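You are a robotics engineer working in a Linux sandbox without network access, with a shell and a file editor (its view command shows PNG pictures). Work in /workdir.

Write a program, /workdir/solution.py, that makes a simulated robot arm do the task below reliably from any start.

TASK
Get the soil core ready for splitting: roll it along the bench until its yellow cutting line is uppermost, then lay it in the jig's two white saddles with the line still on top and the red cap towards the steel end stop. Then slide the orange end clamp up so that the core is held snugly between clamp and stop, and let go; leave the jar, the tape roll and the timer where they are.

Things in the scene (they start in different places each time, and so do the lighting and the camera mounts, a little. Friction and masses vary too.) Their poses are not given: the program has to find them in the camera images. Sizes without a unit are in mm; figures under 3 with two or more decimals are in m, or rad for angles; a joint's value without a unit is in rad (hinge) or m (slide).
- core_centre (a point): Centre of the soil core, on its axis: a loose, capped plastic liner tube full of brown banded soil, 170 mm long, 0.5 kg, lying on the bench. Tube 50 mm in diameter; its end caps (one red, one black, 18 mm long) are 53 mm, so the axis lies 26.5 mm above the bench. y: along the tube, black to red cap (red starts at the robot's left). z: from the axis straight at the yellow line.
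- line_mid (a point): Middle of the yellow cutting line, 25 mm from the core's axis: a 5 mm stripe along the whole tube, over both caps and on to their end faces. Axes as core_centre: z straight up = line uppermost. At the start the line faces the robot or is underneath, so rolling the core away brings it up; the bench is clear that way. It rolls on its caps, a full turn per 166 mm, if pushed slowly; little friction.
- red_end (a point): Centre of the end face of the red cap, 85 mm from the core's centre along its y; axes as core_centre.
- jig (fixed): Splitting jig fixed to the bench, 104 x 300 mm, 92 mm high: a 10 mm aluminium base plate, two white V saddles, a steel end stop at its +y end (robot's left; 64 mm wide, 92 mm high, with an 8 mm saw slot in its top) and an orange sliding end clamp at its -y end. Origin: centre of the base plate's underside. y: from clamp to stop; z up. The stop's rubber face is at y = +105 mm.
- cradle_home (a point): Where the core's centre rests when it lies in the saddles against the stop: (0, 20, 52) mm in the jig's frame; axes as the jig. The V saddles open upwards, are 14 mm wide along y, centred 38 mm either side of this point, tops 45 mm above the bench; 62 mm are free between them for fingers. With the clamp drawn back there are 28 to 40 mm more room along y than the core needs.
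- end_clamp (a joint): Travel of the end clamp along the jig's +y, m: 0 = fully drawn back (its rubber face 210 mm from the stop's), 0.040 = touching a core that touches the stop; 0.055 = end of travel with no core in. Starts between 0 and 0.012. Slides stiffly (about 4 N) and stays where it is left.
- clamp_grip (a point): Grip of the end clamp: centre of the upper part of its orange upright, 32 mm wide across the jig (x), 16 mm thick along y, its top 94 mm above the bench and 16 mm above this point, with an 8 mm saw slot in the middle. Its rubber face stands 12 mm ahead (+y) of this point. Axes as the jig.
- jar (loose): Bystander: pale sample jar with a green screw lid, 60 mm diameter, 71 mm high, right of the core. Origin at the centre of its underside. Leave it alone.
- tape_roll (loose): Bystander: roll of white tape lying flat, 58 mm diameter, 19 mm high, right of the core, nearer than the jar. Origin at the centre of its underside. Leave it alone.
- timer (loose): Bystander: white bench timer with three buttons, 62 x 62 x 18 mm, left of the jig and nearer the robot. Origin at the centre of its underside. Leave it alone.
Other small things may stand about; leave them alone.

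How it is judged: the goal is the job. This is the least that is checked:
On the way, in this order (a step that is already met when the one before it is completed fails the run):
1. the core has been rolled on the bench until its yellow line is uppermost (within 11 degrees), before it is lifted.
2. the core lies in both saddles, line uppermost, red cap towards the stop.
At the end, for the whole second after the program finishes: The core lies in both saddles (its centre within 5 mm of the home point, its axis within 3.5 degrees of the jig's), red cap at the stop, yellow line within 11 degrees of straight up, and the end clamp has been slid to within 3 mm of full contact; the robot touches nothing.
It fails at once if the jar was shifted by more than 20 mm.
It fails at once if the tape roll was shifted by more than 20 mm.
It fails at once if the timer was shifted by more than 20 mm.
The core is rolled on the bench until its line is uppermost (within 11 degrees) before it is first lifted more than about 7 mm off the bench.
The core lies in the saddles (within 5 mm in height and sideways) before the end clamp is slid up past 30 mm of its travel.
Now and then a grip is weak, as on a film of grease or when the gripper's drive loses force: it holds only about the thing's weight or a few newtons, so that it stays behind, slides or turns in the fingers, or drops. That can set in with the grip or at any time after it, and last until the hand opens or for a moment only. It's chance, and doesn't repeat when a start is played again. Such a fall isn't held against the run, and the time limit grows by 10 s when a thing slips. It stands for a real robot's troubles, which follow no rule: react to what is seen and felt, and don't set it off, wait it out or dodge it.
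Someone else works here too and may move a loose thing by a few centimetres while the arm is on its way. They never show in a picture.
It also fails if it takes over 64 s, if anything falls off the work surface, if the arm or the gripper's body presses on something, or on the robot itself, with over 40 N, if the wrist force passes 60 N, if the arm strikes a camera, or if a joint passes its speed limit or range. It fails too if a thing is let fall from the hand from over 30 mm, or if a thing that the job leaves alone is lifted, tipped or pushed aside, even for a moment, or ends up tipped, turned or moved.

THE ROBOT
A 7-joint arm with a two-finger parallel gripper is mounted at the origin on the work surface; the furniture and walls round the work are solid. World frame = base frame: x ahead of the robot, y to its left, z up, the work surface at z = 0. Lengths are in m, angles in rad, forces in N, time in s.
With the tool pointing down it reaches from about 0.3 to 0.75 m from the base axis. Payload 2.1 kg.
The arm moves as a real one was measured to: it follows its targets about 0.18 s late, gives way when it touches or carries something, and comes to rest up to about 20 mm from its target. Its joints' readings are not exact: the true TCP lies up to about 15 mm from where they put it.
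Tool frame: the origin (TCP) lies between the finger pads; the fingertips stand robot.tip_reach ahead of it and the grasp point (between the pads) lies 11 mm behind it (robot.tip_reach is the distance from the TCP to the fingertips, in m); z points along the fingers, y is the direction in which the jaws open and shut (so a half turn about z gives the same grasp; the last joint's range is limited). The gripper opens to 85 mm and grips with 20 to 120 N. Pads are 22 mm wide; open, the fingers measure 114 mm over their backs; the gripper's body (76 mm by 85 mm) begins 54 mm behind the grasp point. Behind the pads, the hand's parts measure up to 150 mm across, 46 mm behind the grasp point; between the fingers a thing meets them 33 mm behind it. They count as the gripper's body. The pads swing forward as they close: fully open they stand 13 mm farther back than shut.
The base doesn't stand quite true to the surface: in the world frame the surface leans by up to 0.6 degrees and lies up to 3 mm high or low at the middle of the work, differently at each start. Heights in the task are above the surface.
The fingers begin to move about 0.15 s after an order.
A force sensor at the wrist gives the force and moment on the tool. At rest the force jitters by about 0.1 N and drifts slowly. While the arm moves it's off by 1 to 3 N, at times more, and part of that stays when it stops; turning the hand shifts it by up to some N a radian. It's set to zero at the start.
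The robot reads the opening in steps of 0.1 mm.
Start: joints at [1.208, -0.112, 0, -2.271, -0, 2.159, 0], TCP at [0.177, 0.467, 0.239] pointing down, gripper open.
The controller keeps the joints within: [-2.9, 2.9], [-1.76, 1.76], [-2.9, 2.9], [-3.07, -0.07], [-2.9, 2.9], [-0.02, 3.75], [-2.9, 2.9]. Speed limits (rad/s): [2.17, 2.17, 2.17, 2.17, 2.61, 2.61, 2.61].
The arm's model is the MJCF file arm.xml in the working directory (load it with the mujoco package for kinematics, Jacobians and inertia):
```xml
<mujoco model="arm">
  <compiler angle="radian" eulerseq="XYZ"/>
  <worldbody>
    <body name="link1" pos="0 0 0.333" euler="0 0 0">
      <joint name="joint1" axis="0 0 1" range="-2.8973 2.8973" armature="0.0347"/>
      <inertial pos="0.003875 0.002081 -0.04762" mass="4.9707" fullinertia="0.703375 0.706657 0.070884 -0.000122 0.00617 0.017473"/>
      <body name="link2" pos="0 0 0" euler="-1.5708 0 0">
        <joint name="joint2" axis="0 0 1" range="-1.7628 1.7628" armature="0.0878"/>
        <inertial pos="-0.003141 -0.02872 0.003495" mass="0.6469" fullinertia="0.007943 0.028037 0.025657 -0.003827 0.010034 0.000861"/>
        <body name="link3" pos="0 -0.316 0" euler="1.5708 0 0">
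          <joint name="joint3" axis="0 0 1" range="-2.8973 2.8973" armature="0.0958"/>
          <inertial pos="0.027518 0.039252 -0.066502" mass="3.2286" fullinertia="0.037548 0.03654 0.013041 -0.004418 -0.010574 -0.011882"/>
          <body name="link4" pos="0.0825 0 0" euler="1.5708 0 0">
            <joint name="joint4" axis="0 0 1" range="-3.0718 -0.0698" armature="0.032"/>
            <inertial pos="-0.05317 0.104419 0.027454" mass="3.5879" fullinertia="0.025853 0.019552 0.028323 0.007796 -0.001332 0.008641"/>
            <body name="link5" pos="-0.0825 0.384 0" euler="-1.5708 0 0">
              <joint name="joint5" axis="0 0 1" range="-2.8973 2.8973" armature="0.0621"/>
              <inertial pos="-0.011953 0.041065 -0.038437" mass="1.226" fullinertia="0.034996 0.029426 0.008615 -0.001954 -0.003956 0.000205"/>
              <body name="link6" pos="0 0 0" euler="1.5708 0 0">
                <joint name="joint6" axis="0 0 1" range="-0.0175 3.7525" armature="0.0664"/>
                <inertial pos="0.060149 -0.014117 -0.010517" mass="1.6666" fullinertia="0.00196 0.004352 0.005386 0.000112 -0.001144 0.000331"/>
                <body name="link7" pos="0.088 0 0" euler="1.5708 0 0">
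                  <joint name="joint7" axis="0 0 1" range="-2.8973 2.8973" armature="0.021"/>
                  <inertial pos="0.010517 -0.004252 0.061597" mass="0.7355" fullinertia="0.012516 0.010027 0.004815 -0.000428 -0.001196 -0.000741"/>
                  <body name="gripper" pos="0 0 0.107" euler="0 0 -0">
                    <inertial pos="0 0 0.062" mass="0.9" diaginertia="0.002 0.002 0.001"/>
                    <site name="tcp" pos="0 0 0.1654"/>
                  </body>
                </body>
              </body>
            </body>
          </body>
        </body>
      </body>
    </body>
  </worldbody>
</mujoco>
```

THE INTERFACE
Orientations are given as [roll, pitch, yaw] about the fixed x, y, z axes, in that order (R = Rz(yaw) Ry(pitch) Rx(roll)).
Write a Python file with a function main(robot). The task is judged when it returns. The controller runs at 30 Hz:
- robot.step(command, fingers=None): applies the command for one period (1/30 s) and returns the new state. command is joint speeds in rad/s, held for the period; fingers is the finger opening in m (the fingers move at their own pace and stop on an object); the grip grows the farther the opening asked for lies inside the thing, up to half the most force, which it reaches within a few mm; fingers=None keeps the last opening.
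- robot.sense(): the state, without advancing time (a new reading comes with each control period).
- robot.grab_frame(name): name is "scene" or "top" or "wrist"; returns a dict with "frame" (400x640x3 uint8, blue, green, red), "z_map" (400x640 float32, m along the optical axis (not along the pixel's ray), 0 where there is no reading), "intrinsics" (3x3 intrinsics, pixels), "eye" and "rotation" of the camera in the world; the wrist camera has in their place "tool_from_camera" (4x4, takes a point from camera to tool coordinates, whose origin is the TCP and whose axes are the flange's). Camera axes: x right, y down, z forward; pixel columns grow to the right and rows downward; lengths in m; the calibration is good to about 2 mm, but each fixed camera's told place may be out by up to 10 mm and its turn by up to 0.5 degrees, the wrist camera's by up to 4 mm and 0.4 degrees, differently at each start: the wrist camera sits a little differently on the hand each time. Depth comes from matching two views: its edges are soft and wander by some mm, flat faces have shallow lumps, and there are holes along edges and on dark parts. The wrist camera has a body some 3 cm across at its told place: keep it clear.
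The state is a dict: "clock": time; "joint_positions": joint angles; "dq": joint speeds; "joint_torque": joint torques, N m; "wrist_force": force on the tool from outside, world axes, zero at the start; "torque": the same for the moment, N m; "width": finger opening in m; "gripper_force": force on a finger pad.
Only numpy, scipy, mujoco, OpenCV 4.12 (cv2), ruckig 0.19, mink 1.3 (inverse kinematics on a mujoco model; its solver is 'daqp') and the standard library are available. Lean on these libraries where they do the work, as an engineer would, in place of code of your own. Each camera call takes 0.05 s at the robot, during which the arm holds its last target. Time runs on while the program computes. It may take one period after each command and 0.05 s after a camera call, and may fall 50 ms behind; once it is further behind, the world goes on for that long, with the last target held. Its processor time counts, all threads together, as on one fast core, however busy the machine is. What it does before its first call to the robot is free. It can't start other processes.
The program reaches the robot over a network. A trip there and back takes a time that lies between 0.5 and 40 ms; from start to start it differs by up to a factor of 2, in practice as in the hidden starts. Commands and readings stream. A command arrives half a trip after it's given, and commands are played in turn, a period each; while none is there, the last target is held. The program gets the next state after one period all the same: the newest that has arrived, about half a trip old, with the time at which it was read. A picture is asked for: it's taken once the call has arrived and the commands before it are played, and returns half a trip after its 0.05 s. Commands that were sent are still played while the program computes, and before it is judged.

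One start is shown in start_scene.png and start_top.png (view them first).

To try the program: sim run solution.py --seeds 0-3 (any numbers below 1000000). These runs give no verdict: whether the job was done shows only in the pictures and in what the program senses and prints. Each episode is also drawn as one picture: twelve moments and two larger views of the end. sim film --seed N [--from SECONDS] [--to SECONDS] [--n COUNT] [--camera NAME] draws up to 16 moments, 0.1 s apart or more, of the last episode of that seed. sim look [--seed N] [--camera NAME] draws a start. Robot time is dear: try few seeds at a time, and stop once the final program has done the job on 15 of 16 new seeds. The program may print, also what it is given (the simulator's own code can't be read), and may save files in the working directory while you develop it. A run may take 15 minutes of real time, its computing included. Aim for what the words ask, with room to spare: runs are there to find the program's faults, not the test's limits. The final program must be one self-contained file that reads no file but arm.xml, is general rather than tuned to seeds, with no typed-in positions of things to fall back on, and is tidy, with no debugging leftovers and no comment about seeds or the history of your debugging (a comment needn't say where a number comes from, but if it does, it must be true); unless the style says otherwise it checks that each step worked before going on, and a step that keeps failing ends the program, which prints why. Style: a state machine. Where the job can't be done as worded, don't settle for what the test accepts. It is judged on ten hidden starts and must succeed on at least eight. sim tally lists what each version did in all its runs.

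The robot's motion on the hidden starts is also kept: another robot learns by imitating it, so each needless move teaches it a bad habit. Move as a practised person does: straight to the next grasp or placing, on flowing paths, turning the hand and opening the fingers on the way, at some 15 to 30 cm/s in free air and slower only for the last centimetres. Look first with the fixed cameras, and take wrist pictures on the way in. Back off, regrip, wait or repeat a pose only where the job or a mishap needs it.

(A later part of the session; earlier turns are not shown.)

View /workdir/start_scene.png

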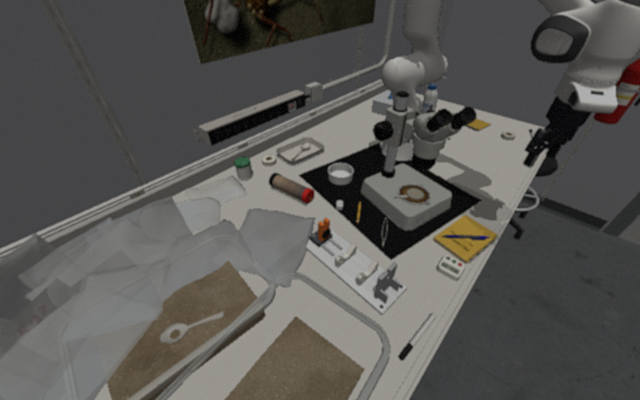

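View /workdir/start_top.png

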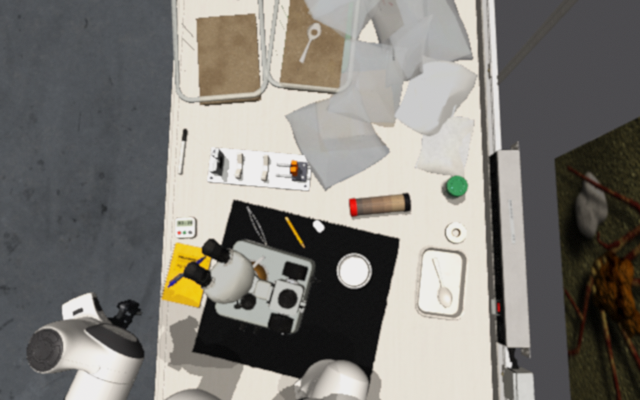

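```bash
cd /workdir; cat > dev/lg.py <<'E'
from t1 import *
import sys
np.set_printoptions(precision=1,suppress=True,linewidth=190)
L=pickle.load(open(f'dev/r{sys.argv[1]}.pkl','rb'));a,b=map(float,sys.argv[2:4]);k=int(sys.argv[4]) if len(sys.argv)>4 else 1
cfg=mink.Configuration(MODEL);n=0;I=[]
for e in L:
    if e[0]=='note' and a<=e[1]<=b: print(e)
    if e[0]=='frame' and a<=e[3]['clock']<=b: I.append(e[2]['frame']);print('pic')
    if e[0]=='step' and a<=e[3]['clock']<=b:
        s=e[3];n+=1
        if n%k: continue
        cfg.update(s['joint_positions']);h=cfg.get_transform_frame_to_world('tcp','site').as_matrix()
        print(f"{s['clock']:.2f}",h[:3,3]*1e3,np.degrees(Arm._flatten(h)[3:]),'F',s['wrist_force'],'M',s['torque']*10,round(s['width']*1e3,1),round(s['gripper_force'],1),'cmd',round(abs(np.array(e[1])).max(),2))
I=I[:9]
if I:
    while len(I)%3:I.append(I[0]*0)
    cv2.imwrite('dev/W.png',np.vstack([np.hstack(I[i:i+3]) for i in range(0,len(I),3)]))
E
python dev/lg.py 0 6 12.5 2
```

View /workdir/dev/W.png

```text
6.06 [ 505.9 -186.7   24.8] [-1.1  0.4 74.1] F [-0.5  0.5  0.1] M [-0.1  0.9  0.1] 68.9 0.0 cmd 0.18
pic
6.17 [ 510.5 -187.    25.1] [-0.9  0.3 74.1] F [-1.2  0.1  1. ] M [-0.3  0.8  0. ] 66.7 0.0 cmd 0.16
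6.24 [ 513.2 -187.5   25. ] [-0.9  0.3 74.1] F [-1.2 -0.1  0.4] M [-0.4  0.6  0.1] 65.4 0.0 cmd 0.16
6.31 [ 516.1 -188.3   24.7] [-1.   0.3 74.1] F [-1.4 -0.3  0. ] M [-0.2  0.6  0. ] 64.9 0.0 cmd 0.16
6.38 [ 518.5 -188.8   24.1] [-0.9  0.4 74.1] F [-0.5  0.1 -0.1] M [-0.3  0.9  0. ] 63.6 0.0 cmd 0.16
6.44 [ 521.1 -189.4   23.7] [-0.9  0.4 74.2] F [-1.8  0.5 -0.3] M [0.4 2.5 0. ] 62.2 0.2 cmd 0.13
6.51 [ 523.7 -189.9   23.3] [-0.9  0.5 74.3] F [-2.8 -0.1  0.7] M [ 0.3  3.6 -0. ] 60.9 0.6 cmd 0.06
pic
6.62 [ 528.2 -190.3   22.8] [-0.9  0.6 74.5] F [-0.8  0.2  0.2] M [-0.3  0.3  0. ] 58.7 0.0 cmd 0.06
6.69 [ 530.1 -190.5   22.7] [-0.9  0.6 74.6] F [0.4 0.4 0.3] M [-0.2  0.4  0. ] 58.0 0.0 cmd 0.1
('note', 6.725, 'grip')
6.76 [ 531.4 -190.7   22.6] [-0.9  0.6 74.6] F [-0.6  0.2  0.1] M [-0.1  0.4 -0. ] 57.2 0.0 cmd 0.07
6.83 [ 532.1 -190.8   22.6] [-1.   0.6 74.5] F [-0.4  0.1  0. ] M [-0.3  0.4 -0.1] 57.0 0.0 cmd 0.07
6.89 [ 532.2 -190.7   22.6] [-1.   0.5 74.4] F [-0.8  0.1  0.3] M [-0.3  0.7  0. ] 55.6 0.0 cmd 0.05
6.96 [ 532.1 -190.4   22.8] [-0.9  0.5 74.4] F [-0.3  0.4 -2.7] M [ 1.3 -1.4  0.6] 48.4 62.4 cmd 0.08
pic
('note', 7.0083, 'lift')
7.08 [ 532.2 -190.4   22.9] [-1.   0.5 74.3] F [-0.8 -0.2  0.5] M [-1.4  0.3  0.1] 48.4 63.0 cmd 0.27
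7.14 [ 532.2 -190.4   22.9] [-1.   0.5 74.3] F [-0.8 -0.3  0.5] M [-1.8  0.4  0.2] 48.4 63.0 cmd 0.38
7.21 [ 532.3 -190.4   23. ] [-1.   0.4 74.3] F [-0.5 -0.8 -3.6] M [-3.  -0.7 -0. ] 48.4 62.8 cmd 0.44
7.28 [ 532.1 -190.1   23.3] [-0.9  0.4 74.3] F [-0.8  0.1 -6.3] M [-0.5  0.6  0. ] 48.4 62.7 cmd 0.45
7.34 [ 531.7 -189.2   25.1] [-0.7  0.3 74.5] F [-0.1 -0.3 -6.6] M [-0.4  1.1  0.1] 48.4 62.7 cmd 0.38
7.41 [ 531.9 -188.4   30. ] [-0.6  0.3 74.7] F [-1.4  1.1 -6.4] M [-0.3  0.9  0. ] 48.4 62.7 cmd 0.35
7.47 [ 532.4 -187.9   38.1] [-0.5  0.3 74.8] F [-1.3  1.  -6.2] M [-0.4  0.5  0. ] 48.4 62.7 cmd 0.34
pic
7.59 [ 533.7 -187.3   57.3] [-0.5  0.3 74.9] F [-0.7  0.4 -5.1] M [-0.3  0.6  0. ] 48.4 62.7 cmd 0.41
7.66 [ 534.6 -187.2   68.3] [-0.7  0.2 74.8] F [-1.3 -0.2 -5. ] M [-0.2 -0.   0. ] 48.4 62.7 cmd 0.43
7.72 [ 534.7 -187.4   78.8] [-0.7  0.2 74.8] F [-1.4  1.2 -6.1] M [-0.4  0.1  0.1] 48.4 62.7 cmd 0.45
('note', 7.7583, 'carry')
7.79 [ 534.1 -187.8   89.7] [-0.7  0.2 74.8] F [-0.5  1.  -5.1] M [-0.4  0.3  0. ] 48.4 62.7 cmd 0.41
7.86 [ 533.2 -188.2  101.5] [-0.7  0.2 74.7] F [ 0.3  0.3 -4.1] M [-0.7  0.5  0.1] 48.4 62.7 cmd 0.33
7.92 [ 532.2 -187.9  113.9] [-0.7  0.3 74.7] F [-1.4  1.3 -3.2] M [-1.8  0.9  0.1] 48.4 62.7 cmd 0.33
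7.99 [ 531.6 -186.2  125.7] [-0.7  0.4 74.7] F [-3.  -2.2 -4. ] M [-2.7  1.4 -0.1] 48.4 62.7 cmd 0.44
8.06 [ 532.1 -181.3  135. ] [-0.7  0.4 74.9] F [-1.7 -1.5 -4. ] M [-3.9  1.9  0. ] 48.4 62.7 cmd 0.48
8.12 [ 534.4 -171.8  140.9] [-0.7  0.5 75.3] F [-2.7 -2.  -2.7] M [-3.9  1.8 -0. ] 48.4 62.7 cmd 0.46
8.19 [ 538.5 -157.7  143.3] [-0.8  0.5 75.8] F [-1.3 -0.2 -3.4] M [-3.3  0.1 -0. ] 48.4 62.7 cmd 0.44
8.26 [ 543.1 -140.3  143.5] [-0.8  0.4 76.4] F [ 0.9 -1.6 -5.4] M [-1.8 -0.5 -0.1] 48.4 62.7 cmd 0.47
8.32 [ 547.3 -121.5  143.1] [-0.8  0.4 77.2] F [-0.2 -2.4 -3.8] M [-0.7 -0.6 -0.1] 48.4 62.7 cmd 0.48
8.39 [ 551.  -102.7  142.8] [-0.8  0.4 77.9] F [-0.8 -0.1 -3.3] M [ 0.1  0.6 -0. ] 48.4 62.7 cmd 0.47
8.46 [554.4 -84.2 142.3] [-0.7  0.4 78.7] F [-2.7  0.5 -4.4] M [0.2 0.9 0. ] 48.4 62.7 cmd 0.46
8.53 [558.  -66.5 141.8] [-0.8  0.5 79.5] F [-1.9  2.3 -6.2] M [ 0.2  1.1 -0. ] 48.4 62.7 cmd 0.45
8.59 [562.  -49.5 141.6] [-0.8  0.6 80.2] F [-1.5  0.  -6.4] M [-0.1  1.   0.1] 48.4 62.7 cmd 0.44
8.66 [566.3 -32.7 141.7] [-0.9  0.6 80.9] F [-1.4 -2.8 -6.7] M [-0.2  1.   0.1] 48.4 62.7 cmd 0.43
8.72 [570.8 -15.9 141.9] [-0.9  0.6 81.7] F [-0.1  0.2 -3.8] M [-0.4  1.   0.1] 48.4 62.7 cmd 0.42
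8.79 [575.5   1.  142.4] [-1.   0.5 82.4] F [-0.1  0.2 -5.2] M [-0.3  0.9  0. ] 48.4 62.7 cmd 0.41
8.86 [580.2  18.1 142.8] [-1.   0.5 83.1] F [-3.1  0.  -7.3] M [-0.5  0.9 -0.2] 48.4 62.7 cmd 0.4
8.93 [585.   35.4 143.3] [-1.1  0.5 83.8] F [-3.3 -0.4 -4. ] M [-0.5  0.9  0. ] 48.4 62.7 cmd 0.42
8.99 [589.7  52.9 143.7] [-1.1  0.5 84.5] F [-2.6 -1.8 -3.2] M [-0.5  1.   0.1] 48.4 62.7 cmd 0.45
9.06 [594.2  70.6 144. ] [-1.1  0.5 85.3] F [-3.7 -1.1 -4.3] M [-0.3  0.9  0. ] 48.4 62.7 cmd 0.48
9.12 [598.7  88.4 144.2] [-1.2  0.5 86. ] F [-1.7 -0.5 -3.9] M [-0.3  0.9 -0. ] 48.4 62.7 cmd 0.52
9.19 [603.  106.2 144.4] [-1.2  0.5 86.7] F [-1.6 -1.5 -5.5] M [-0.5  1.   0.1] 48.4 62.7 cmd 0.55
9.26 [607.3 123.9 144.4] [-1.2  0.4 87.5] F [-1.8 -0.1 -4.7] M [-0.3  1.1  0.2] 48.4 62.7 cmd 0.59
9.32 [611.5 141.7 144.4] [-1.2  0.5 88.2] F [-1.4  0.2 -5.2] M [-0.2  1.1  0.1] 48.4 62.7 cmd 0.63
9.39 [615.7 159.3 144.4] [-1.2  0.5 89. ] F [-4.1 -0.7 -3.9] M [-0.3  1.1  0. ] 48.4 62.7 cmd 0.58
9.46 [619.8 176.8 144.5] [-1.2  0.5 89.7] F [-2.8 -0.6 -4. ] M [0.  1.1 0.1] 48.4 62.7 cmd 0.35
9.53 [623.8 193.6 144.5] [-1.3  0.4 90.4] F [-2.8  1.7 -5.7] M [1.3 0.9 0.1] 48.4 62.7 cmd 0.08
pic
('note', 9.6083, 'seat')
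9.64 [629.7 216.5 145. ] [-1.4  0.3 91.3] F [-0.6  0.9 -4.4] M [3.3 0.5 0.1] 48.4 62.7 cmd 0.12
9.71 [631.9 223.3 145.3] [-1.5  0.3 91.6] F [-2.9  2.1 -5.6] M [3.1 0.6 0. ] 48.4 62.7 cmd 0.19
9.78 [633.2 225.6 145.4] [-1.5  0.3 91.7] F [-2.5  1.6 -4.9] M [1.8 0.6 0.1] 48.4 62.7 cmd 0.62
9.84 [633.5 225.  144.9] [-1.5  0.4 91.7] F [-2.4  0.4 -4.1] M [0.3 0.  0.1] 48.4 62.7 cmd 0.25
9.91 [633.2 223.9 142.9] [-1.4  0.5 91.6] F [-2.9  0.4 -4.3] M [-0.3  0.8  0.1] 48.4 62.7 cmd 0.21
9.97 [632.6 223.  138.3] [-1.3  0.5 91.5] F [-4.5  0.9 -4.3] M [0.3 1.3 0.2] 48.4 62.7 cmd 0.2
10.04 [631.9 222.1 131.6] [-1.3  0.6 91.3] F [-2.8  1.  -5. ] M [-0.2  1.1  0. ] 48.4 62.6 cmd 0.19
10.11 [631.5 221.2 123.5] [-1.2  0.6 91.1] F [-2.3 -0.5 -5.4] M [-0.3  1.2  0. ] 48.4 62.6 cmd 0.19
10.18 [631.4 220.5 115. ] [-1.2  0.7 90.9] F [-3.3  1.  -5.3] M [-0.4  1.1 -0. ] 48.4 62.6 cmd 0.19
10.24 [631.5 220.2 106.7] [-1.2  0.8 90.7] F [-4.5  1.2 -4.8] M [-0.4  1.   0. ] 48.4 62.6 cmd 0.2
10.31 [631.6 220.4  98.8] [-1.2  0.8 90.6] F [-2.9 -0.8 -5.2] M [-0.3  1.2  0.1] 48.4 62.6 cmd 0.2
10.38 [631.7 221.   91.2] [-1.2  0.8 90.7] F [-2.8 -0.5 -5.8] M [-0.1  1.1  0.1] 48.4 62.6 cmd 0.19
10.44 [631.9 221.8  84. ] [-1.3  0.7 90.7] F [-3.2  1.4 -5.3] M [ 0.1  1.  -0.1] 48.4 62.6 cmd 0.13
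10.51 [631.9 222.6  77.2] [-1.3  0.7 90.9] F [-2.6 -0.7 -5. ] M [0.  1.  0.1] 48.4 62.6 cmd 0.08
10.57 [631.8 223.4  71. ] [-1.3  0.7 91. ] F [-2.8 -0.2 -5. ] M [0.1 1.1 0.1] 48.4 62.6 cmd 0.05
10.64 [631.8 223.9  66.1] [-1.3  0.6 91.1] F [-2.3 -1.2 -5.8] M [0.1 1.2 0.1] 48.4 62.6 cmd 0.04
10.71 [631.8 224.1  62.8] [-1.3  0.6 91.2] F [-2.6 -0.3 -5.1] M [0.1 1.3 0.1] 48.4 62.6 cmd 0.05
10.78 [631.8 224.2  60.8] [-1.3  0.6 91.2] F [-3.4 -0.3 -5.2] M [-0.   1.1  0.1] 48.4 62.6 cmd 0.07
10.84 [631.7 224.2  59.7] [-1.3  0.6 91.3] F [-2.9 -0.2 -5.4] M [-0.1  1.2  0.1] 48.4 62.6 cmd 0.05
10.91 [631.7 224.2  58.8] [-1.3  0.6 91.3] F [-2.4 -0.1 -4.9] M [-0.1  1.2 -0. ] 48.4 62.6 cmd 0.05
10.97 [631.7 224.4  57.9] [-1.3  0.6 91.3] F [-2.7 -0.1 -4.9] M [-0.   1.1  0. ] 48.4 62.6 cmd 0.05
11.04 [631.6 224.5  56.6] [-1.3  0.5 91.4] F [-2.9 -0.3 -3.7] M [-0.3  2.   0.1] 48.4 62.6 cmd 0.05
11.11 [631.5 224.6  55.7] [-1.3  0.5 91.4] F [-5.5 -2.5  0.1] M [-4.8  7.  -0.1] 48.4 63.3 cmd 0.06
11.18 [631.5 224.7  55.7] [-1.3  0.5 91.5] F [-6.  -2.7 -0. ] M [-6.1  8.1  0.1] 48.4 63.1 cmd 0.06
11.24 [631.5 224.7  55.7] [-1.3  0.4 91.5] F [-5.5 -2.7  0.2] M [-6.4  7.   0.1] 48.4 63.1 cmd 0.07
11.31 [631.4 224.8  55.6] [-1.3  0.4 91.6] F [-5.9 -3.1  1.6] M [-7.   7.7 -0. ] 48.4 63.1 cmd 0.07
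11.38 [631.4 224.8  55.6] [-1.3  0.3 91.6] F [-6.3 -3.3  2.9] M [-7.4  8.6 -0.1] 48.4 63.2 cmd 0.03
11.44 [631.5 224.8  55.8] [-1.3  0.3 91.6] F [-4.9 -1.9 -2.6] M [-4.6  5.9  0.6] 48.4 62.8 cmd 0.02
11.51 [631.5 224.9  55.9] [-1.3  0.3 91.6] F [-2.8 -0.2 -0.7] M [-0.8  0.8  0.2] 54.3 0.0 cmd 0.0
11.57 [631.8 225.4  56.7] [-1.4  0.3 91.6] F [-2.9  0.2 -0.1] M [ 0.   1.5 -0.1] 63.9 0.0 cmd 0.0
('note', 11.575, 'reach_clamp')
11.64 [632.2 225.9  57.9] [-1.5  0.2 91.6] F [-2.9 -0.2  1. ] M [-0.2  1.1  0. ] 68.0 0.0 cmd 0.17
11.71 [632.7 226.3  59.1] [-1.5  0.1 91.6] F [-3.  -0.2  0.2] M [-0.4  1.3  0.1] 68.0 0.0 cmd 0.3
11.78 [633.3 226.7  60.9] [-1.7  0.  91.6] F [-3.2 -0.5 -0.2] M [-0.5  1.6  0. ] 68.0 0.0 cmd 0.3
11.84 [634.4 227.6  64.5] [-1.9 -0.1 91.6] F [-3.2 -0.7 -0.5] M [-0.5  1.1  0. ] 68.0 0.0 cmd 0.28
11.91 [635.3 228.4  70.5] [-2.1 -0.2 91.8] F [-1.7 -0.2 -0.1] M [-0.4  1.  -0.1] 68.0 0.0 cmd 0.21
11.97 [635.4 229.1  78.6] [-2.2 -0.3 92.1] F [-2.3 -0.6 -0.7] M [-0.3  1.3  0.1] 68.0 0.0 cmd 0.23
12.04 [635.1 229.1  87.8] [-2.2 -0.4 92.4] F [-3.5  0.6 -0.3] M [0.5 1.6 0.2] 68.0 0.0 cmd 0.54
12.11 [635.  226.6  96. ] [-2.1 -0.4 92.4] F [-2.8  1.3  1.2] M [1.6 1.3 0.2] 68.0 0.0 cmd 0.41
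12.18 [635.1 220.1 101.2] [-2.  -0.3 92.1] F [-2.6  1.7  0.7] M [1.6 1.7 0.2] 68.0 0.0 cmd 0.32
12.24 [634.9 209.1 102.7] [-1.9 -0.2 91.7] F [-2.5  2.3  0.8] M [ 1.2  1.1 -0. ] 68.0 0.0 cmd 0.25
12.31 [634.2 195.  101.4] [-1.7 -0.  91.4] F [-2.3  0.4  0.5] M [0.3 1.2 0.1] 68.0 0.0 cmd 0.26
pic
('note', 12.4, '  the core does not lie right in the saddles')
('note', 12.4, 'search')
('note', 12.4, 'stopped: search')
```

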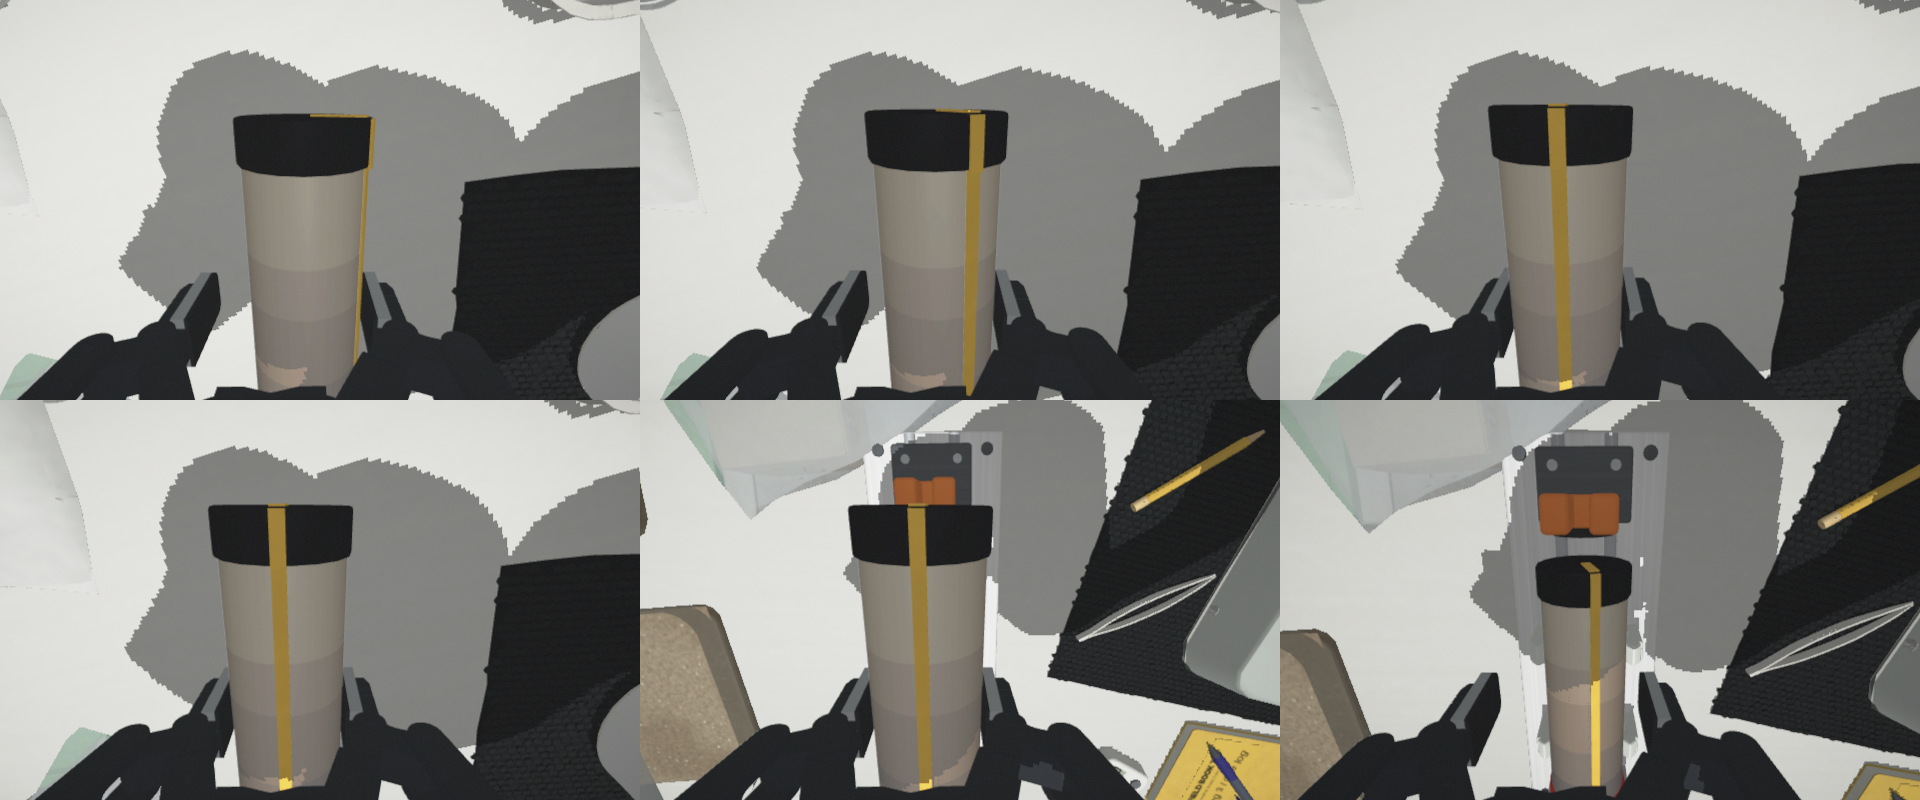

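```bash
cd /workdir; python - <<'E'
s=open('solution.py').read()
def rep(a,b):
    global s
    assert s.count(a)==1,a
    s=s.replace(a,b)
rep('''def unit_rows(vectors):
    return vectors / np.linalg.norm(vectors, axis=-1, keepdims=True)


''','')
rep("return v / np.linalg.norm(v)","return v / np.linalg.norm(v, axis=-1, keepdims=True)")
rep("unit_rows(","unit(")
rep('''MODEL = mujoco.MjModel.from_xml_path("arm.xml")


''','')
rep('''DT = 1 / 30
''','''MODEL = mujoco.MjModel.from_xml_path("arm.xml")
DT = 1 / 30
''')
rep('''    def tall_corner(self, hand, beyond):
        """Largest x and y of whatever stands tall between the base and the point `beyond`."""''','''    def tall_clutter(self, hand, beyond):
        """Plan view of whatever stands tall between the base and the point `beyond`."""''')
rep("return self.points[mask][:, :2].max(axis=0) if mask.any() else None","return self.points[mask][:, :2]")
rep('''        self.forces = deque([self.state["wrist_force"]], maxlen=3)
''','''        self.wrenches = deque([np.zeros(6)], maxlen=8)
''')
rep('''        return np.mean(self.forces, axis=0)
''','''        return self.wrench(3)[:3]

    def wrench(self, periods):
        """Force and moment on the tool, averaged over the last periods."""
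        return np.mean(list(self.wrenches)[-periods:], axis=0)
''')
rep('''self.forces.append(self.state["wrist_force"])''','''self.wrenches.append(np.r_[self.state["wrist_force"], self.state["torque"]])''')
rep('''    def go(self, goal''','''    def steer(self, velocity):
        """Move at a small velocity for one period, without the smoothing's delay."""
        step = np.r_[velocity * DT, np.zeros(3)]
        self.lead = self.lead + step
        self.trail.extend([point + step for point in self.trail])
        self.tick()

    def go(self, goal''')
rep('''PUSH_OPENING = 0.008
''','''PUSH_OPENING = 0.008
SENSOR_TO_CORE = 0.16        # lever from the wrist's force sensor to a held core
''')
s=s[:s.index('class Job:')]+'''class Job:
    """Each state does one step, checks it, and returns the next state.

    survey > pass_jig > approach > straddle > roll > grip > lift > carry > seat
    > reach_clamp > push_clamp > inspect; after a mishap: regrip, put_back, search.
    """

    CENTRED = np.linalg.inv(grasp_of(np.eye(4)))   # a well-held core, in the tool frame

    def __init__(self, robot):
        self.robot = robot
        self.arm = Arm(robot)
        self.jig = None          # pose of the jig
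        self.clamp_y = None      # place of the clamp's upright along the jig
        self.core = None         # the core as last seen
        self.lane = None         # the core's first pose: the bench is clear from there on
        self.in_hand = None      # the core's pose in the tool frame
        self.clutter = None      # plan view of the tall things near the base
        self.pressed = False     # the last push on the clamp met the stop

    def run(self):
        visits = Counter()
        state = self.survey
        while state is not None:
            visits[state.__name__] += 1
            if visits[state.__name__] > MAX_VISITS:
                raise Failure(f"step '{state.__name__}' was tried {MAX_VISITS} times without success")
            self.say(state.__name__)
            state = state()

    def say(self, text):
        print(f"{self.arm.clock:5.1f} s  {text}")

    def because(self, reason, state):
        self.say(f"  {reason}")
        return state

    # -- checks

    def empty(self):
        return self.arm.state["width"] < 2 * TUBE_RADIUS - 0.008

    def firm(self):
        return self.arm.state["gripper_force"] > 25

    def in_lane(self, core):
        x, y, _ = to_local(self.lane, core.pose[:3, 3])
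        return (core.on_bench and LANE[0] - 0.01 < x < LANE[1] + 0.01 and abs(y) < 0.04
                and core.pose[:3, 1] @ self.lane[:3, 1] > np.cos(0.4))

    def well_seated(self, core, line_limit=LINE_LIMIT):
        x, y, _ = to_local(self.jig, core.pose[:3, 3]) - HOME
        return (abs(x) < 0.008 and -0.024 < y < 0.008 and abs(core.height - HOME[2]) < 0.004
                and core.pose[:3, 1] @ self.jig[:3, 1] > np.cos(0.06) and core.line_within(line_limit))

    def fit_for_jig(self):
        """The held core can be laid in the saddles as it is."""
        return (self.core.line_within(LINE_LIMIT) and abs(self.in_hand[2, 1]) < 0.15
                and abs(self.in_hand[0, 3]) < 0.014)

    def see_held_core(self):
        """Measure the core in the fingers; returns how far it has slid since last time, or None."""
        view, hand = self.arm.look()
        core = view.fit_core(hand @ self.in_hand)
        if core is None:
            return None
        before, self.in_hand, self.core = self.in_hand, np.linalg.inv(hand) @ core.pose, core
        return distance(before, self.in_hand)

    # -- hand poses

    def carrying_height(self):
        """TCP height at which a held core clears the clamp and the stop."""
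        return self.jig[2, 3] + CLAMP_TOP + CAP_RADIUS + 0.010

    def hand_for(self, core_pose):
        """Hand pose that brings the held core to `core_pose`, tilting the hand only slightly."""
        axis = self.in_hand[:3, 1]
        turn = Rotation.from_rotvec([0, np.clip(axis[2], -0.06, 0.06), -axis[1]]).as_matrix()
        rotation = grasp_of(core_pose)[:3, :3] @ turn
        return make_pose(core_pose[:3, 3] - rotation @ self.in_hand[:3, 3], rotation)

    def seat_pose(self):
        """Hand pose that lays the held core in the saddles, a little short of the stop."""
        gap = min(0.012, (CLAMP_SHUT_Y - self.clamp_y) / 2)
        return self.hand_for(shifted(self.jig, HOME[0], HOME[1] - gap, HOME[2]))

    def pusher(self, clamp_y):
        """Hand pose with the fingertips against the back of the clamp's upright."""
        back = clamp_y - CLAMP_HALF_THICKNESS - PAD_HALF_WIDTH
        return hand_at(shifted(self.jig, y=back, z=CLAMP_TOP - 0.010))

    # -- shared moves

    def set_down(self, goal, centre=False):
        """Lower the held core until its weight is borne; True if that is near `goal`.

        With `centre` the hand also gives way sideways, so that the core slides
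        to the bottom of the V while the grip keeps it from turning.
        """
        arm = self.arm
        across, along = goal[:3, 1], goal[:3, 0]
        rest = arm.wrench(8)
        if arm.aim[2, 3] > goal[2, 3] + 0.012:
            if arm.go(at_height(goal, goal[2, 3] + 0.012), 0.12, lambda: arm.force[2] - rest[2] > 10):
                arm.halt()
                return False
        if arm.pose[2, 3] > goal[2, 3] + 0.025:
            rest = arm.wrench(8)
        deadline, settled = arm.clock + 3, 0
        while settled < 3 and arm.clock < deadline and arm.pose[2, 3] > goal[2, 3] - 0.009:
            change = arm.wrench(2) - rest
            support = change[2]
            # The moment shows a sideways push with far less noise than the force does.
            side = -(change[3:] @ along) / SENSOR_TO_CORE if centre and support > 1.5 else 0.0
            if support > 20:
                arm.halt()
                break
            sideways = np.clip(0.005 * side, -0.012, 0.012)
            down = TOUCH * np.clip(1 - support / (CORE_WEIGHT + 3), -0.5, 1) + abs(sideways)
            arm.steer(sideways * across - down * UP)
            settled = settled + 1 if support > CORE_WEIGHT and abs(side) < 0.7 else 0
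        arm.halt()
        return arm.pose[2, 3] < goal[2, 3] + 0.006

    def open_to(self, opening):
        arm = self.arm
        arm.opening = opening
        if not arm.wait(1.2, lambda: arm.state["width"] > opening - 0.006):
            raise Failure("the fingers do not open")

    # -- states

    def survey(self):
        """Find the core and the jig from above, and calibrate the wrist camera on the fingers."""
        top = View.fixed(self.robot.grab_frame("top"))
        self.core = top.find_core() or View.fixed(self.robot.grab_frame("scene")).find_core()
        self.jig = top.find_jig()
        if self.core is None or self.jig is None:
            return self.because(f"the {'core' if self.core is None else 'jig'} is not in view", self.survey)
        self.clutter = top.tall_clutter(self.arm.pose, self.jig[:3, 3])
        self.arm.mount_error = wrist_mount_error(self.robot.grab_frame("wrist"))
        self.arm.state = self.robot.sense()
        return self.pass_jig

    def pass_jig(self):
        """Head for the core round the tall clutter, measuring the jig in passing."""
        arm = self.arm
        over_jig = hand_at(shifted(self.jig, y=0.04, z=0.18))
        arm.opening = STRADDLE_OPENING
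        if len(self.clutter) and arm.pose[0, 3] < self.clutter[:, 0].max():
            corner = self.clutter.max(axis=0) + CLUTTER_BERTH
            arm.go(make_pose([*corner, arm.pose[2, 3]], over_jig[:3, :3]), TRAVEL)
        arm.go(over_jig, TRAVEL)
        onward = shifted(over_jig, x=-0.15)
        arm.go(onward, 0.22, lambda: to_local(self.jig, arm.pose[:3, 3])[1] < 0.035)
        view, hand = arm.look()
        arm.advance(onward, 0.22)
        jig = view.fit_jig(self.jig)
        if jig is None:
            return self.because("the jig could not be measured", self.pass_jig)
        self.clamp_y = to_local(jig, view.find_clamp(jig))[1]
        # A bench that seems to lean mostly means a tilted view, which displaces what lies below.
        jig[:3, 3] += (view.normal - UP) * (view.height_of(hand[:3, 3]) - HOME[2])
        self.jig = jig
        return self.approach

    def approach(self):
        """Come in over the core and find it with the wrist camera."""
        arm = self.arm
        arm.opening = STRADDLE_OPENING
        grasp = grasp_of(self.core.pose)
        arm.go(at_height(grasp, grasp[2, 3] + 0.12), TRAVEL)
        core = arm.look()[0].find_core()
        if core is None:
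            return self.because("the core is not where it was", self.search)
        self.core = core
        return self.straddle

    def straddle(self):
        """Lower the open fingers on either side of the core."""
        arm = self.arm
        expected = self.core.pose
        arm.go(shifted(grasp_of(expected), z=-0.06), NEAR)
        view, _ = arm.look()
        core = view.find_core() or view.fit_core(expected)
        if core is None:
            return self.because("the core is not under the hand", self.search)
        self.core = core
        if distance(core.pose, expected) > 0.008:
            return self.because("the core has moved", self.straddle)
        if self.lane is None:
            self.lane = core.pose
        return self.enter(grasp_of(shifted(core.pose, y=view.finger_room(core.pose))))

    def enter(self, grasp):
        """The last centimetres of straddling; returns the next state."""
        arm = self.arm
        rest = arm.force

        def blocked():
            return arm.force[2] - rest[2] > 9

        if not arm.go(grasp, ENTER, blocked):
            arm.wait(0.8, lambda: blocked() or arm.arrived(0.005))
        if blocked():
            arm.halt()
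            return self.because("a finger met something", self.search)
        return self.roll if self.in_lane(self.core) else self.grip

    def roll(self):
        """Push the core along the bench with one finger until the line is on top."""
        arm = self.arm
        deadline, next_look = arm.clock + 6, arm.clock + 0.4
        while arm.clock < deadline:
            # A line that cannot be seen is about a quarter turn away, or more.
            travel = CAP_RADIUS * (np.pi / 2 if self.core.line is None else self.core.line)
            place = to_local(self.lane, self.core.pose[:3, 3])[0]
            allowed = np.clip(place + travel, *LANE) - place
            arm.opening = max(ROLL_OPENING, arm.opening - 0.02 * DT)
            there = arm.advance(grasp_of(shifted(self.core.pose, x=allowed)), ROLLING)
            if there and abs(allowed) < 0.016 and arm.opening == ROLL_OPENING and arm.arrived(0.002):
                return self.grip
            if arm.clock > next_look:
                view, hand = arm.look()
                core = view.fit_core(hand @ self.CENTRED)
                if core is None:
                    return self.because("the core has left the fingers", self.search)
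                self.core, next_look = core, arm.clock + 0.35
        return self.because("the line does not come up", self.search)

    def grip(self):
        """Close on the core and see how it sits in the fingers."""
        arm = self.arm
        arm.opening = GRIP_OPENING
        arm.wait(0.7, lambda: self.firm() or self.empty())
        self.in_hand = np.linalg.inv(arm.pose) @ self.core.pose
        self.in_hand[1, 3] = 0.0
        if self.empty() or self.see_held_core() is None:
            return self.because("the fingers missed the core", self.search)
        if not self.firm():
            return self.because("the grip is weak", self.regrip)
        if self.in_lane(self.core) and not self.core.line_within(LINE_AIM):
            place = to_local(self.lane, self.core.pose[:3, 3])[0]
            if LANE[0] < place + CAP_RADIUS * (self.core.line or np.pi / 2) < LANE[1]:
                self.open_to(ROLL_OPENING)
                return self.because("the line is not on top yet", self.roll)
            if not self.rolled:
                raise Failure("there is no room on the bench to roll the line to the top")
        self.rolled = True
        return self.lift

    def lift(self):
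        """Raise the core and make sure that it comes along."""
        arm = self.arm
        start = arm.pose
        self.rest_pose = self.core.pose

        def risen():
            return arm.pose[2, 3] > start[2, 3] + 0.008

        if not arm.go(at_height(start, start[2, 3] + 0.06), NEAR, risen):
            arm.wait(0.5, risen)
        slid = self.see_held_core()
        if slid is None or slid > 0.004 or not self.firm():
            arm.halt()
            return self.because("the core slips in the fingers", self.regrip)
        return self.carry if self.fit_for_jig() else self.put_back

    def carry(self):
        """Take the core over the clamp to above the saddles."""
        arm = self.arm
        above = at_height(self.seat_pose(), self.carrying_height())
        # Full height is reached before the red cap comes to the clamp.
        start_y = to_local(self.jig, arm.aim[:3, 3])[1]
        climb = (CLAMP_OPEN_Y - HALF_LENGTH - 0.07 - start_y) / (HOME[1] - start_y) if start_y < -0.27 else 0.0
        crest = at_height(arm.aim, above[2, 3])
        crest[:3, 3] += max(climb, 0.0) * (above[:3, 3] - crest[:3, 3])
        if arm.go(crest, 0.22, self.empty) or arm.go(above, TRAVEL, self.empty):
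            return self.because("the core has dropped", self.search)
        arm.wait(0.6, lambda: arm.arrived(0.04))
        if self.see_held_core() is None or self.empty():
            return self.because("the core has dropped", self.search)
        if not self.fit_for_jig():
            return self.because("the core has turned in the fingers", self.put_back)
        return self.seat

    def seat(self):
        """Lay the core in the saddles and let go."""
        arm = self.arm
        if not self.set_down(self.seat_pose(), centre=True) and not self.empty():
            return self.because("the core came down on something", self.carry)
        self.open_to(RELEASE_OPENING)
        return self.reach_clamp

    def reach_clamp(self):
        """Draw the open hand back past the clamp, checking the core on the way."""
        arm = self.arm
        behind = self.pusher(self.clamp_y - 0.012)
        arm.go(at_height(arm.aim, behind[2, 3]), NEAR)
        arm.go(behind, 0.2, lambda: to_local(self.jig, arm.pose[:3, 3])[1] < -0.01)
        view, _ = arm.look()
        arm.advance(behind, 0.2)
        core = view.fit_core(shifted(self.jig, HOME[0], HOME[1] - 0.012, HOME[2]))
        if core is None or not self.well_seated(core):
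            return self.because("the core does not lie right in the saddles", self.search)
        self.jig = shifted(self.jig, x=to_local(self.jig, core.pose[:3, 3])[0])
        arm.go(self.pusher(self.clamp_y - 0.012), 0.2)
        arm.wait(0.8, lambda: arm.arrived(0.02))
        return self.push_clamp

    def push_clamp(self):
        """Push the clamp, and with it the core, until the stop resists."""
        arm = self.arm
        arm.opening = PUSH_OPENING
        arm.wait(1.0, lambda: arm.state["width"] < 0.04)
        rest = arm.wrench(8)[:3]

        def snug():
            return (rest - arm.force) @ self.jig[:3, 1] > 17

        if not arm.go(self.pusher(CLAMP_SHUT_Y - 0.002), 0.06, snug):
            if not arm.go(self.pusher(CLAMP_SHUT_Y + 0.015), TOUCH, snug):
                arm.wait(1.0, snug)
        self.pressed = snug()
        arm.halt()
        return self.inspect

    def inspect(self):
        """Lift the hand away and check core, line and clamp."""
        arm = self.arm
        here = to_local(self.jig, arm.pose[:3, 3])[1]
        arm.go(hand_at(shifted(self.jig, y=here - 0.015, z=CLAMP_TOP - 0.005)), ENTER)
        arm.opening = RELEASE_OPENING
        arm.go(hand_at(shifted(self.jig, y=here - 0.015, z=CLAMP_TOP + 0.05)), NEAR)
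        arm.wait(1.0, lambda: arm.arrived(0.004))
        view, _ = arm.look()
        core, clamp = view.fit_core(shifted(self.jig, *HOME)), view.find_clamp(self.jig)
        if core is None or clamp is None:
            raise Failure("the core and the clamp are not both in view, so the result is unchecked")
        if not self.well_seated(core, LINE_TOLERANCE):
            raise Failure("the core has shifted in the jig while it was clamped")
        self.clamp_y = to_local(self.jig, clamp)[1]
        if not self.pressed or self.clamp_y < CLAMP_SHUT_Y - 0.007:
            arm.go(self.pusher(self.clamp_y - 0.012), NEAR)
            return self.because("the clamp is not home", self.push_clamp)
        self.say(f"done: line {np.degrees(core.line):+.1f} deg from the top, "
                 f"clamp at {1000 * (self.clamp_y - CLAMP_OPEN_Y):.0f} mm")
        return None

    def regrip(self):
        """Put a badly held core back where it lay, open the hand and take it afresh."""
        arm = self.arm
        if not self.empty() and self.core.pose[2, 3] > self.rest_pose[2, 3] + 0.003:
            self.set_down(self.hand_for(self.rest_pose))
        return self.take_again(self.rest_pose)

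    def take_again(self, expected):
        """Open the hand over a core just set down; returns the next state."""
        self.open_to(STRADDLE_OPENING)
        view, hand = self.arm.look()
        core = view.fit_core(expected)
        if core is None or abs(to_local(hand, core.pose[:3, 3])[1]) > 0.013:
            return self.because("the core is no longer between the fingers", self.search)
        self.core = core
        return self.enter(grasp_of(shifted(core.pose, y=view.finger_room(core.pose))))

    def put_back(self):
        """Return the held core to the clear stretch of bench, to be rolled again."""
        arm = self.arm
        roll_back = max(0.0, -(self.core.line or 0.0)) * CAP_RADIUS
        place = shifted(self.lane, x=roll_back)
        goal = self.hand_for(place)
        height = self.carrying_height() + 0.02
        if not self.in_lane(Core(self.rest_pose, CAP_RADIUS, 0.0, None)) or distance(arm.pose, goal) > 0.2:
            arm.go(at_height(arm.aim, height), NEAR, self.empty)
            arm.go(at_height(goal, height), TRAVEL, self.empty)
        arm.go(at_height(goal, goal[2, 3] + 0.05), NEAR, self.empty)
        if self.see_held_core() is None or self.empty():
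            return self.because("the core has dropped", self.search)
        self.set_down(self.hand_for(place))
        return self.take_again(place)

    def search(self):
        """Rise, and find the core wherever it has come to rest."""
        arm = self.arm
        self.open_to(STRADDLE_OPENING)
        arm.go(at_height(arm.aim, self.jig[2, 3] + 0.2), 0.2)
        previous = None
        for _ in range(10):
            arm.wait(0.3)
            core = (arm.look()[0].find_core()
                    or View.fixed(self.robot.grab_frame("scene")).find_core()
                    or View.fixed(self.robot.grab_frame("top")).find_core())
            if core is not None and previous is not None and distance(core.pose, previous.pose) < 0.004:
                break
            previous = core
        else:
            raise Failure("the core is lost, or does not come to rest")
        self.core = core
        if self.well_seated(core):
            arm.go(hand_at(shifted(self.jig, y=0.0, z=0.12)), NEAR)
            return self.reach_clamp
        centre = core.pose[:3, 3]
        if len(self.clutter) and np.linalg.norm(self.clutter - centre[:2], axis=1).min() < 0.16:
            raise Failure("the core lies too near the tall clutter for the arm to reach it")
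        if not 0.3 < np.hypot(*centre[:2]) < 0.76 or core.pose[1, 1] < -0.2:
            raise Failure("the core lies out of the hand's reach")
        return self.approach


def main(robot):
    job = Job(robot)
    try:
        job.run()
    except Failure as failure:
        job.say(f"stopped: {failure}")
'''
rep('''        self.pressed = False ''','''        self.rest_pose = None    # where the core lay when it was gripped
        self.rolled = False      # the line has been rolled to the top once
        self.pressed = False ''')
rep('''        start = arm.pose
        self.rest_pose = self.core.pose
''','''        start = arm.pose
''')
rep('''        if not self.firm():
            return self.because("the grip is weak"''','''        self.rest_pose = self.core.pose
        if not self.firm():
            return self.because("the grip is weak"''')
rep('''MAX_VISITS = 5  ''','''LINE_TOLERANCE = np.radians(11)
LANE = (-0.02, 0.115)        # how far the core may be rolled from where it first lay
CLUTTER_BERTH = np.array([0.11, 0.15])   # in x and y; the wrist camera leads in y
MAX_VISITS = 6  ''')
rep('''    def find_jig(self):''','''    def finger_room(self, core_pose):
        """The shift along the core, as small as can be, at which the open fingers have most room."""
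        x, y, z = to_local(core_pose, self.points[self.between(0.006, 0.13)]).T
        beside = y[(np.abs(np.abs(x) - 0.044) < 0.011) & (z > -0.016)]
        shifts = np.array([0, -0.01, 0.01, -0.02, 0.02, -0.035, 0.035])
        crowding = np.sum(np.abs(beside - shifts[:, None]) < PAD_HALF_WIDTH + 0.004, axis=1)
        return shifts[np.argmax(crowding <= crowding.min() + 15)]

    def find_jig(self):''')
open('solution.py','w').write(s)
E
sim run dev/run.py --seeds 0-1
```

```text
seed 0: ran (18.58 s, 0.07 s of it while the program computed)
  peaks (forces smoothed over 0.04 s; joint_speed as a share of its limit): {'wrist_N': 18.22, 'joint_speed': 0.37}
  printed:
      0.0 s  survey
            core [ 501.6 -177.2   32.2] yaw -16.9 h 24.7 sl -0.9 line 73.3 tcp [177.2 466.9 236.8] t 0.0 w 85.4 F [0. 0. 0.] g 0
      0.2 s  pass_jig
      2.7 s  approach
            jig [629.4 216.3  12. ] 1.4 -104.1 [ 1.6 -0.3 -0.3]
            core [ 503.9 -183.4   34.5] yaw -16.3 h 25.8 sl 0.0 line 70.1 tcp [ 522.  -115.8  147.2] t 4.14 w 74.0 F [-0.9  0.1  0.8] g 0
      4.1 s  straddle
            core [ 501.9 -183.3   33.9] yaw -16.2 h 26.0 sl -0.3 line 71.2 tcp [ 502.1 -173.3  122.5] t 4.56 w 74.0 F [-0.7 -0.5  0.6] g 0
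      5.6 s  roll
            core [ 500.4 -181.3   34. ] yaw -15.7 h 25.7 sl -0.4 line 68.7 tcp [ 509.  -186.8   25. ] t 6.11 w 67.5 F [-0.5  0.6  0.5] g 0
            core [ 518.  -186.7   34.4] yaw -15.8 h 26.0 sl -0.3 line 31.6 tcp [ 525.3 -189.7   23.2] t 6.53 w 60.0 F [-1.7  0.4  0.1] g 0
      6.7 s  grip
            core [ 531.9 -190.8   34.6] yaw -16.1 h 26.1 sl -0.3 line 2.2 tcp [ 532.2 -190.5   22.8] t 6.97 w 48.4 F [-2.5  0.6  2.6] g 63
      7.0 s  lift
            core [ 532.3 -188.6   45.5] yaw -15.2 h 36.8 sl -0.2 line 1.9 tcp [ 533.  -187.9   40.7] t 7.46 w 48.4 F [-0.6  0.5 -6.5] g 63
      7.5 s  carry
            core [620.4 192.4 154.1] yaw -0.4 h 142.6 sl -0.1 line 2.1 tcp [623.5 204.1 142.5] t 9.44 w 48.4 F [-2.5  0.7 -4.6] g 63
      9.4 s  seat
     11.9 s  reach_clamp
            core [627.9 223.4  62.9] yaw 1.6 h 51.6 sl 0.0 line 2.1 tcp [628.7 181.6  96.5] t 12.7 w 68.0 F [-3.2  1.2  0.7] g 0
     13.2 s  push_clamp
     15.7 s  inspect
            core [627.5 234.6  61.3] yaw 1.6 h 51.3 sl -0.2 line 2.5 tcp [626.3 110.1 157.5] t 17.28 w 68.0 F [-2.7  0.   0.2] g 0
     17.3 s  done: line +2.5 deg from the top, clamp at 38 mm
    saved r 1
seed 1: stopped at 30.89 s: the program stopped with an error, or used up its computing time (30.89 s, 0.07 s of it while the program computed)
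  peaks (forces smoothed over 0.04 s; joint_speed as a share of its limit): {'wrist_N': 9.24, 'joint_speed': 0.39}
  printed:
    Traceback (most recent call last):
      File "/workdir/dev/run.py", line 20, in main
        def main(robot): wrap();rec.run(solution.main,robot,'r')
                                ~~~~~~~^^^^^^^^^^^^^^^^^^^^^^^^^
      File "/workdir/dev/rec.py", line 16, in run
        pickle.dump(r.log,open(f'/workdir/dev/{tag}{i}.pkl','wb'));print('saved',tag,i)
        ~~~~~~~~~~~^^^^^^^^^^^^^^^^^^^^^^^^^^^^^^^^^^^^^^^^^^^^^^^
    OSError: [Errno 27] File too large
      0.0 s  survey
            core [ 484.9 -126.9   20.8] yaw 8.1 h 24.3 sl -1.0 line nan tcp [177.2 466.9 236.8] t 0.0 w 85.4 F [0. 0. 0.] g 0
      0.2 s  pass_jig
      2.6 s    the jig could not be measured
      2.6 s  pass_jig
      3.0 s  approach
            jig [605.  227.6   6.9] 1.4 -116.2 [ 0.9  3.7 -0.1]
            core [ 498.  -143.9   33.2] yaw 8.0 h 25.8 sl -0.1 line nan tcp [499.4 -69.3 134.7] t 4.62 w 74.0 F [2.5 2.  1.2] g 0
      4.6 s  straddle
            core [ 496.4 -144.3   32.6] yaw 7.8 h 25.8 sl -0.2 line nan tcp [ 486.8 -126.1  116.6] t 5.01 w 74.0 F [0.7 0.5 0.3] g 0
      6.0 s  roll
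            core None tcp [ 506.1 -143.5   23.4] t 6.53 w 67.4 F [1.7 2.  0.1] g 0
      6.5 s    the core has left the fingers
      6.5 s  search
            core [ 516.1 -144.2   33. ] yaw 7.8 h 25.8 sl -0.1 line nan tcp [ 513.7 -139.6  203.8] t 8.02 w 74.0 F [1.6 2.  1.5] g 0
            core [ 516.1 -144.3   32.4] yaw 7.8 h 25.8 sl -0.1 line nan tcp [ 513.6 -141.   205.8] t 8.37 w 74.0 F [1.2 2.  0.1] g 0
      8.4 s  approach
            jig [605.  227.6   6.9] 1.4 -116.2 [ 0.9  3.7 -0.1]
            core [ 516.  -144.6   32.3] yaw 7.9 h 25.8 sl -0.2 line 75.4 tcp [ 513.5 -143.6  194.6] t 8.68 w 74.0 F [1.2 2.6 1.1] g 0
      8.7 s  straddle
            core [ 515.6 -142.8   32.4] yaw 8.0 h 25.8 sl -0.2 line nan tcp [ 516.7 -147.6  114.9] t 9.13 w 74.0 F [ 2.   1.3 -1.2] g 0
     10.1 s  roll
            core None tcp [ 522.7 -141.7   22.9] t 10.62 w 67.4 F [ 1.5  1.8 -0.4] g 0
     10.6 s    the core has left the fingers
     10.6 s  search
            core [ 528.7 -142.6   32.4] yaw 7.6 h 26.0 sl -0.2 line 56.6 tcp [ 534.1 -138.3  203.7] t 12.1 w 74.0 F [2.9 1.  0.9] g 0
            core [ 528.9 -142.7   32.5] yaw 7.8 h 26.0 sl -0.2 line 56.3 tcp [ 533.7 -139.9  206. ] t 12.46 w 74.0 F [ 1.8  1.6 -0. ] g 0
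     12.5 s  approach
            jig [605.  227.6   6.9] 1.4 -116.2 [ 0.9  3.7 -0.1]
            core [ 528.7 -143.    32.3] yaw 7.8 h 25.9 sl -0.2 line 56.9 tcp [ 532.1 -142.1  194.7] t 12.78 w 74.0 F [1.3 1.6 2.2] g 0
     12.8 s  straddle
            core [ 528.3 -141.2   32.5] yaw 8.0 h 25.9 sl -0.3 line 57.1 tcp [ 528.8 -145.6  115.2] t 13.22 w 74.0 F [1.6 3.5 0.5] g 0
     14.2 s  roll
            core [ 527.6 -138.2   32.5] yaw 8.0 h 25.7 sl -0.5 line 56.6 tcp [ 534.9 -140.3   22.9] t 14.71 w 67.4 F [1.5 2.1 0. ] g 0
            core [ 542.8 -136.4   32.6] yaw 8.1 h 25.7 sl -0.4 line 24.7 tcp [ 550.1 -136.4   22. ] t 15.12 w 60.0 F [1.2 1.3 0.5] g 0
     15.2 s  grip
            core [ 553.  -135.1   32.7] yaw 8.3 h 26.0 sl -0.4 line 3.4 tcp [ 553.2 -135.    21.5] t 15.52 w 48.4 F [1.2 1.7 0.4] g 63
     15.5 s  lift
            core [ 552.6 -133.4   43.2] yaw 7.6 h 36.1 sl -0.2 line 3.1 tcp [ 553.  -133.2   39. ] t 16.0 w 48.4 F [ 1.5  1.7 -6.6] g 63
     16.0 s  carry
            core None tcp [601.2 213.2 137.4] t 17.78 w 48.4 F [ 1.9  3.  -5. ] g 63
     17.8 s    the core has dropped
     17.8 s  search
            core [606.1 243.   58.1] yaw 1.6 h 51.4 sl 0.1 line 31.0 tcp [602.2 235.8 210.3] t 18.8 w 74.0 F [1.1 0.6 2. ] g 0
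            core [606.2 243.   58.2] yaw 1.6 h 51.3 sl 0.1 line 30.7 tcp [601.4 235.5 208.4] t 19.15 w 74.0 F [ 1.2  1.3 -0.2] g 0
     19.1 s  approach
            jig [605.  227.6   6.9] 1.4 -116.2 [ 0.9  3.7 -0.1]
            core [606.2 243.1  57.8] yaw 1.6 h 51.3 sl 0.3 line 31.1 tcp [601.8 235.3 204.8] t 19.38 w 74.0 F [1.6 1.2 0.4] g 0
     19.4 s  straddle
            core [605.1 244.1  58.3] yaw 1.5 h 51.3 sl 0.1 line 31.5 tcp [608.4 240.5 138.9] t 19.82 w 74.0 F [ 1.5  0.1 -0.1] g 0
     20.8 s  grip
            core None tcp [603.5 244.8  47.1] t 21.21 w 48.4 F [-0.5  0.5  8.3] g 62
     21.2 s    the fingers missed the core
     21.2 s  search
            core [606.2 243.8  58.2] yaw 1.5 h 51.3 sl 0.2 line 31.2 tcp [602.8 244.5 204.7] t 22.69 w 74.0 F [1.8 1.2 1.8] g 0
            core [606.4 243.6  58.3] yaw 1.5 h 51.3 sl 0.1 line 30.5 tcp [603.6 242.7 205.5] t 23.04 w 74.0 F [1.6 1.7 0.2] g 0
     23.0 s  approach
            jig [605.  227.6   6.9] 1.4 -116.2 [ 0.9  3.7 -0.1]
            core [606.3 243.6  58.2] yaw 1.6 h 51.3 sl 0.2 line 30.1 tcp [603.6 242.2 203.9] t 23.26 w 74.0 F [1.4 1.7 0.3] g 0
     23.3 s  straddle
            core [605.  244.5  58.4] yaw 1.7 h 51.3 sl 0.2 line 30.4 tcp [608.9 239.7 138.4] t 23.72 w 74.0 F [ 0.7  0.8 -0.1] g 0
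     24.7 s  grip
            core None tcp [603.4 245.1  47.2] t 25.1 w 48.4 F [-1.7 -0.1  9.3] g 62
     25.1 s    the fingers missed the core
     25.1 s  search
            core [606.1 244.1  58.3] yaw 1.6 h 51.4 sl 0.2 line 30.1 tcp [602.5 245.1 204.7] t 26.58 w 74.0 F [1.2 1.6 0.2] g 0
            core [606.3 243.9  58.4] yaw 1.5 h 51.4 sl 0.3 line 30.3 tcp [603.4 243.  205.5] t 26.97 w 74.0 F [1.1 1.5 0.1] g 0
     27.0 s  approach
            jig [605.  227.6   6.9] 1.4 -116.2 [ 0.9  3.7 -0.1]
            core [606.2 244.   58.2] yaw 1.6 h 51.4 sl 0.2 line 29.9 tcp [603.4 242.6 203.9] t 27.18 w 74.0 F [1.3 1.4 0.2] g 0
     27.2 s  straddle
            core [605.2 244.9  57.1] yaw 1.6 h 51.3 sl 0.1 line 30.2 tcp [608.9 240.4 138.4] t 27.64 w 74.0 F [ 1.7  0.9 -0.1] g 0
     28.7 s  grip
            core None tcp [603.4 245.4  45.9] t 29.06 w 48.4 F [-3.3  0.1  8.9] g 62
     29.1 s    the fingers missed the core
     29.1 s  search
            core [606.2 244.8  58.3] yaw 1.6 h 51.4 sl 0.2 line 29.5 tcp [602.7 245.5 204.5] t 30.54 w 74.0 F [2.4 1.4 0.6] g 0
            core [606.4 244.5  58.4] yaw 1.6 h 51.3 sl 0.2 line 30.2 tcp [603.5 243.6 205.5] t 30.89 w 74.0 F [1.  1.3 0.1] g 0
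     30.9 s  stopped: step 'approach' was tried 6 times without success
seed 0 drawn, picture: /workdir/pics/film_11_0.png
seed 1 drawn, picture: /workdir/pics/film_11_1.png
2 run
```

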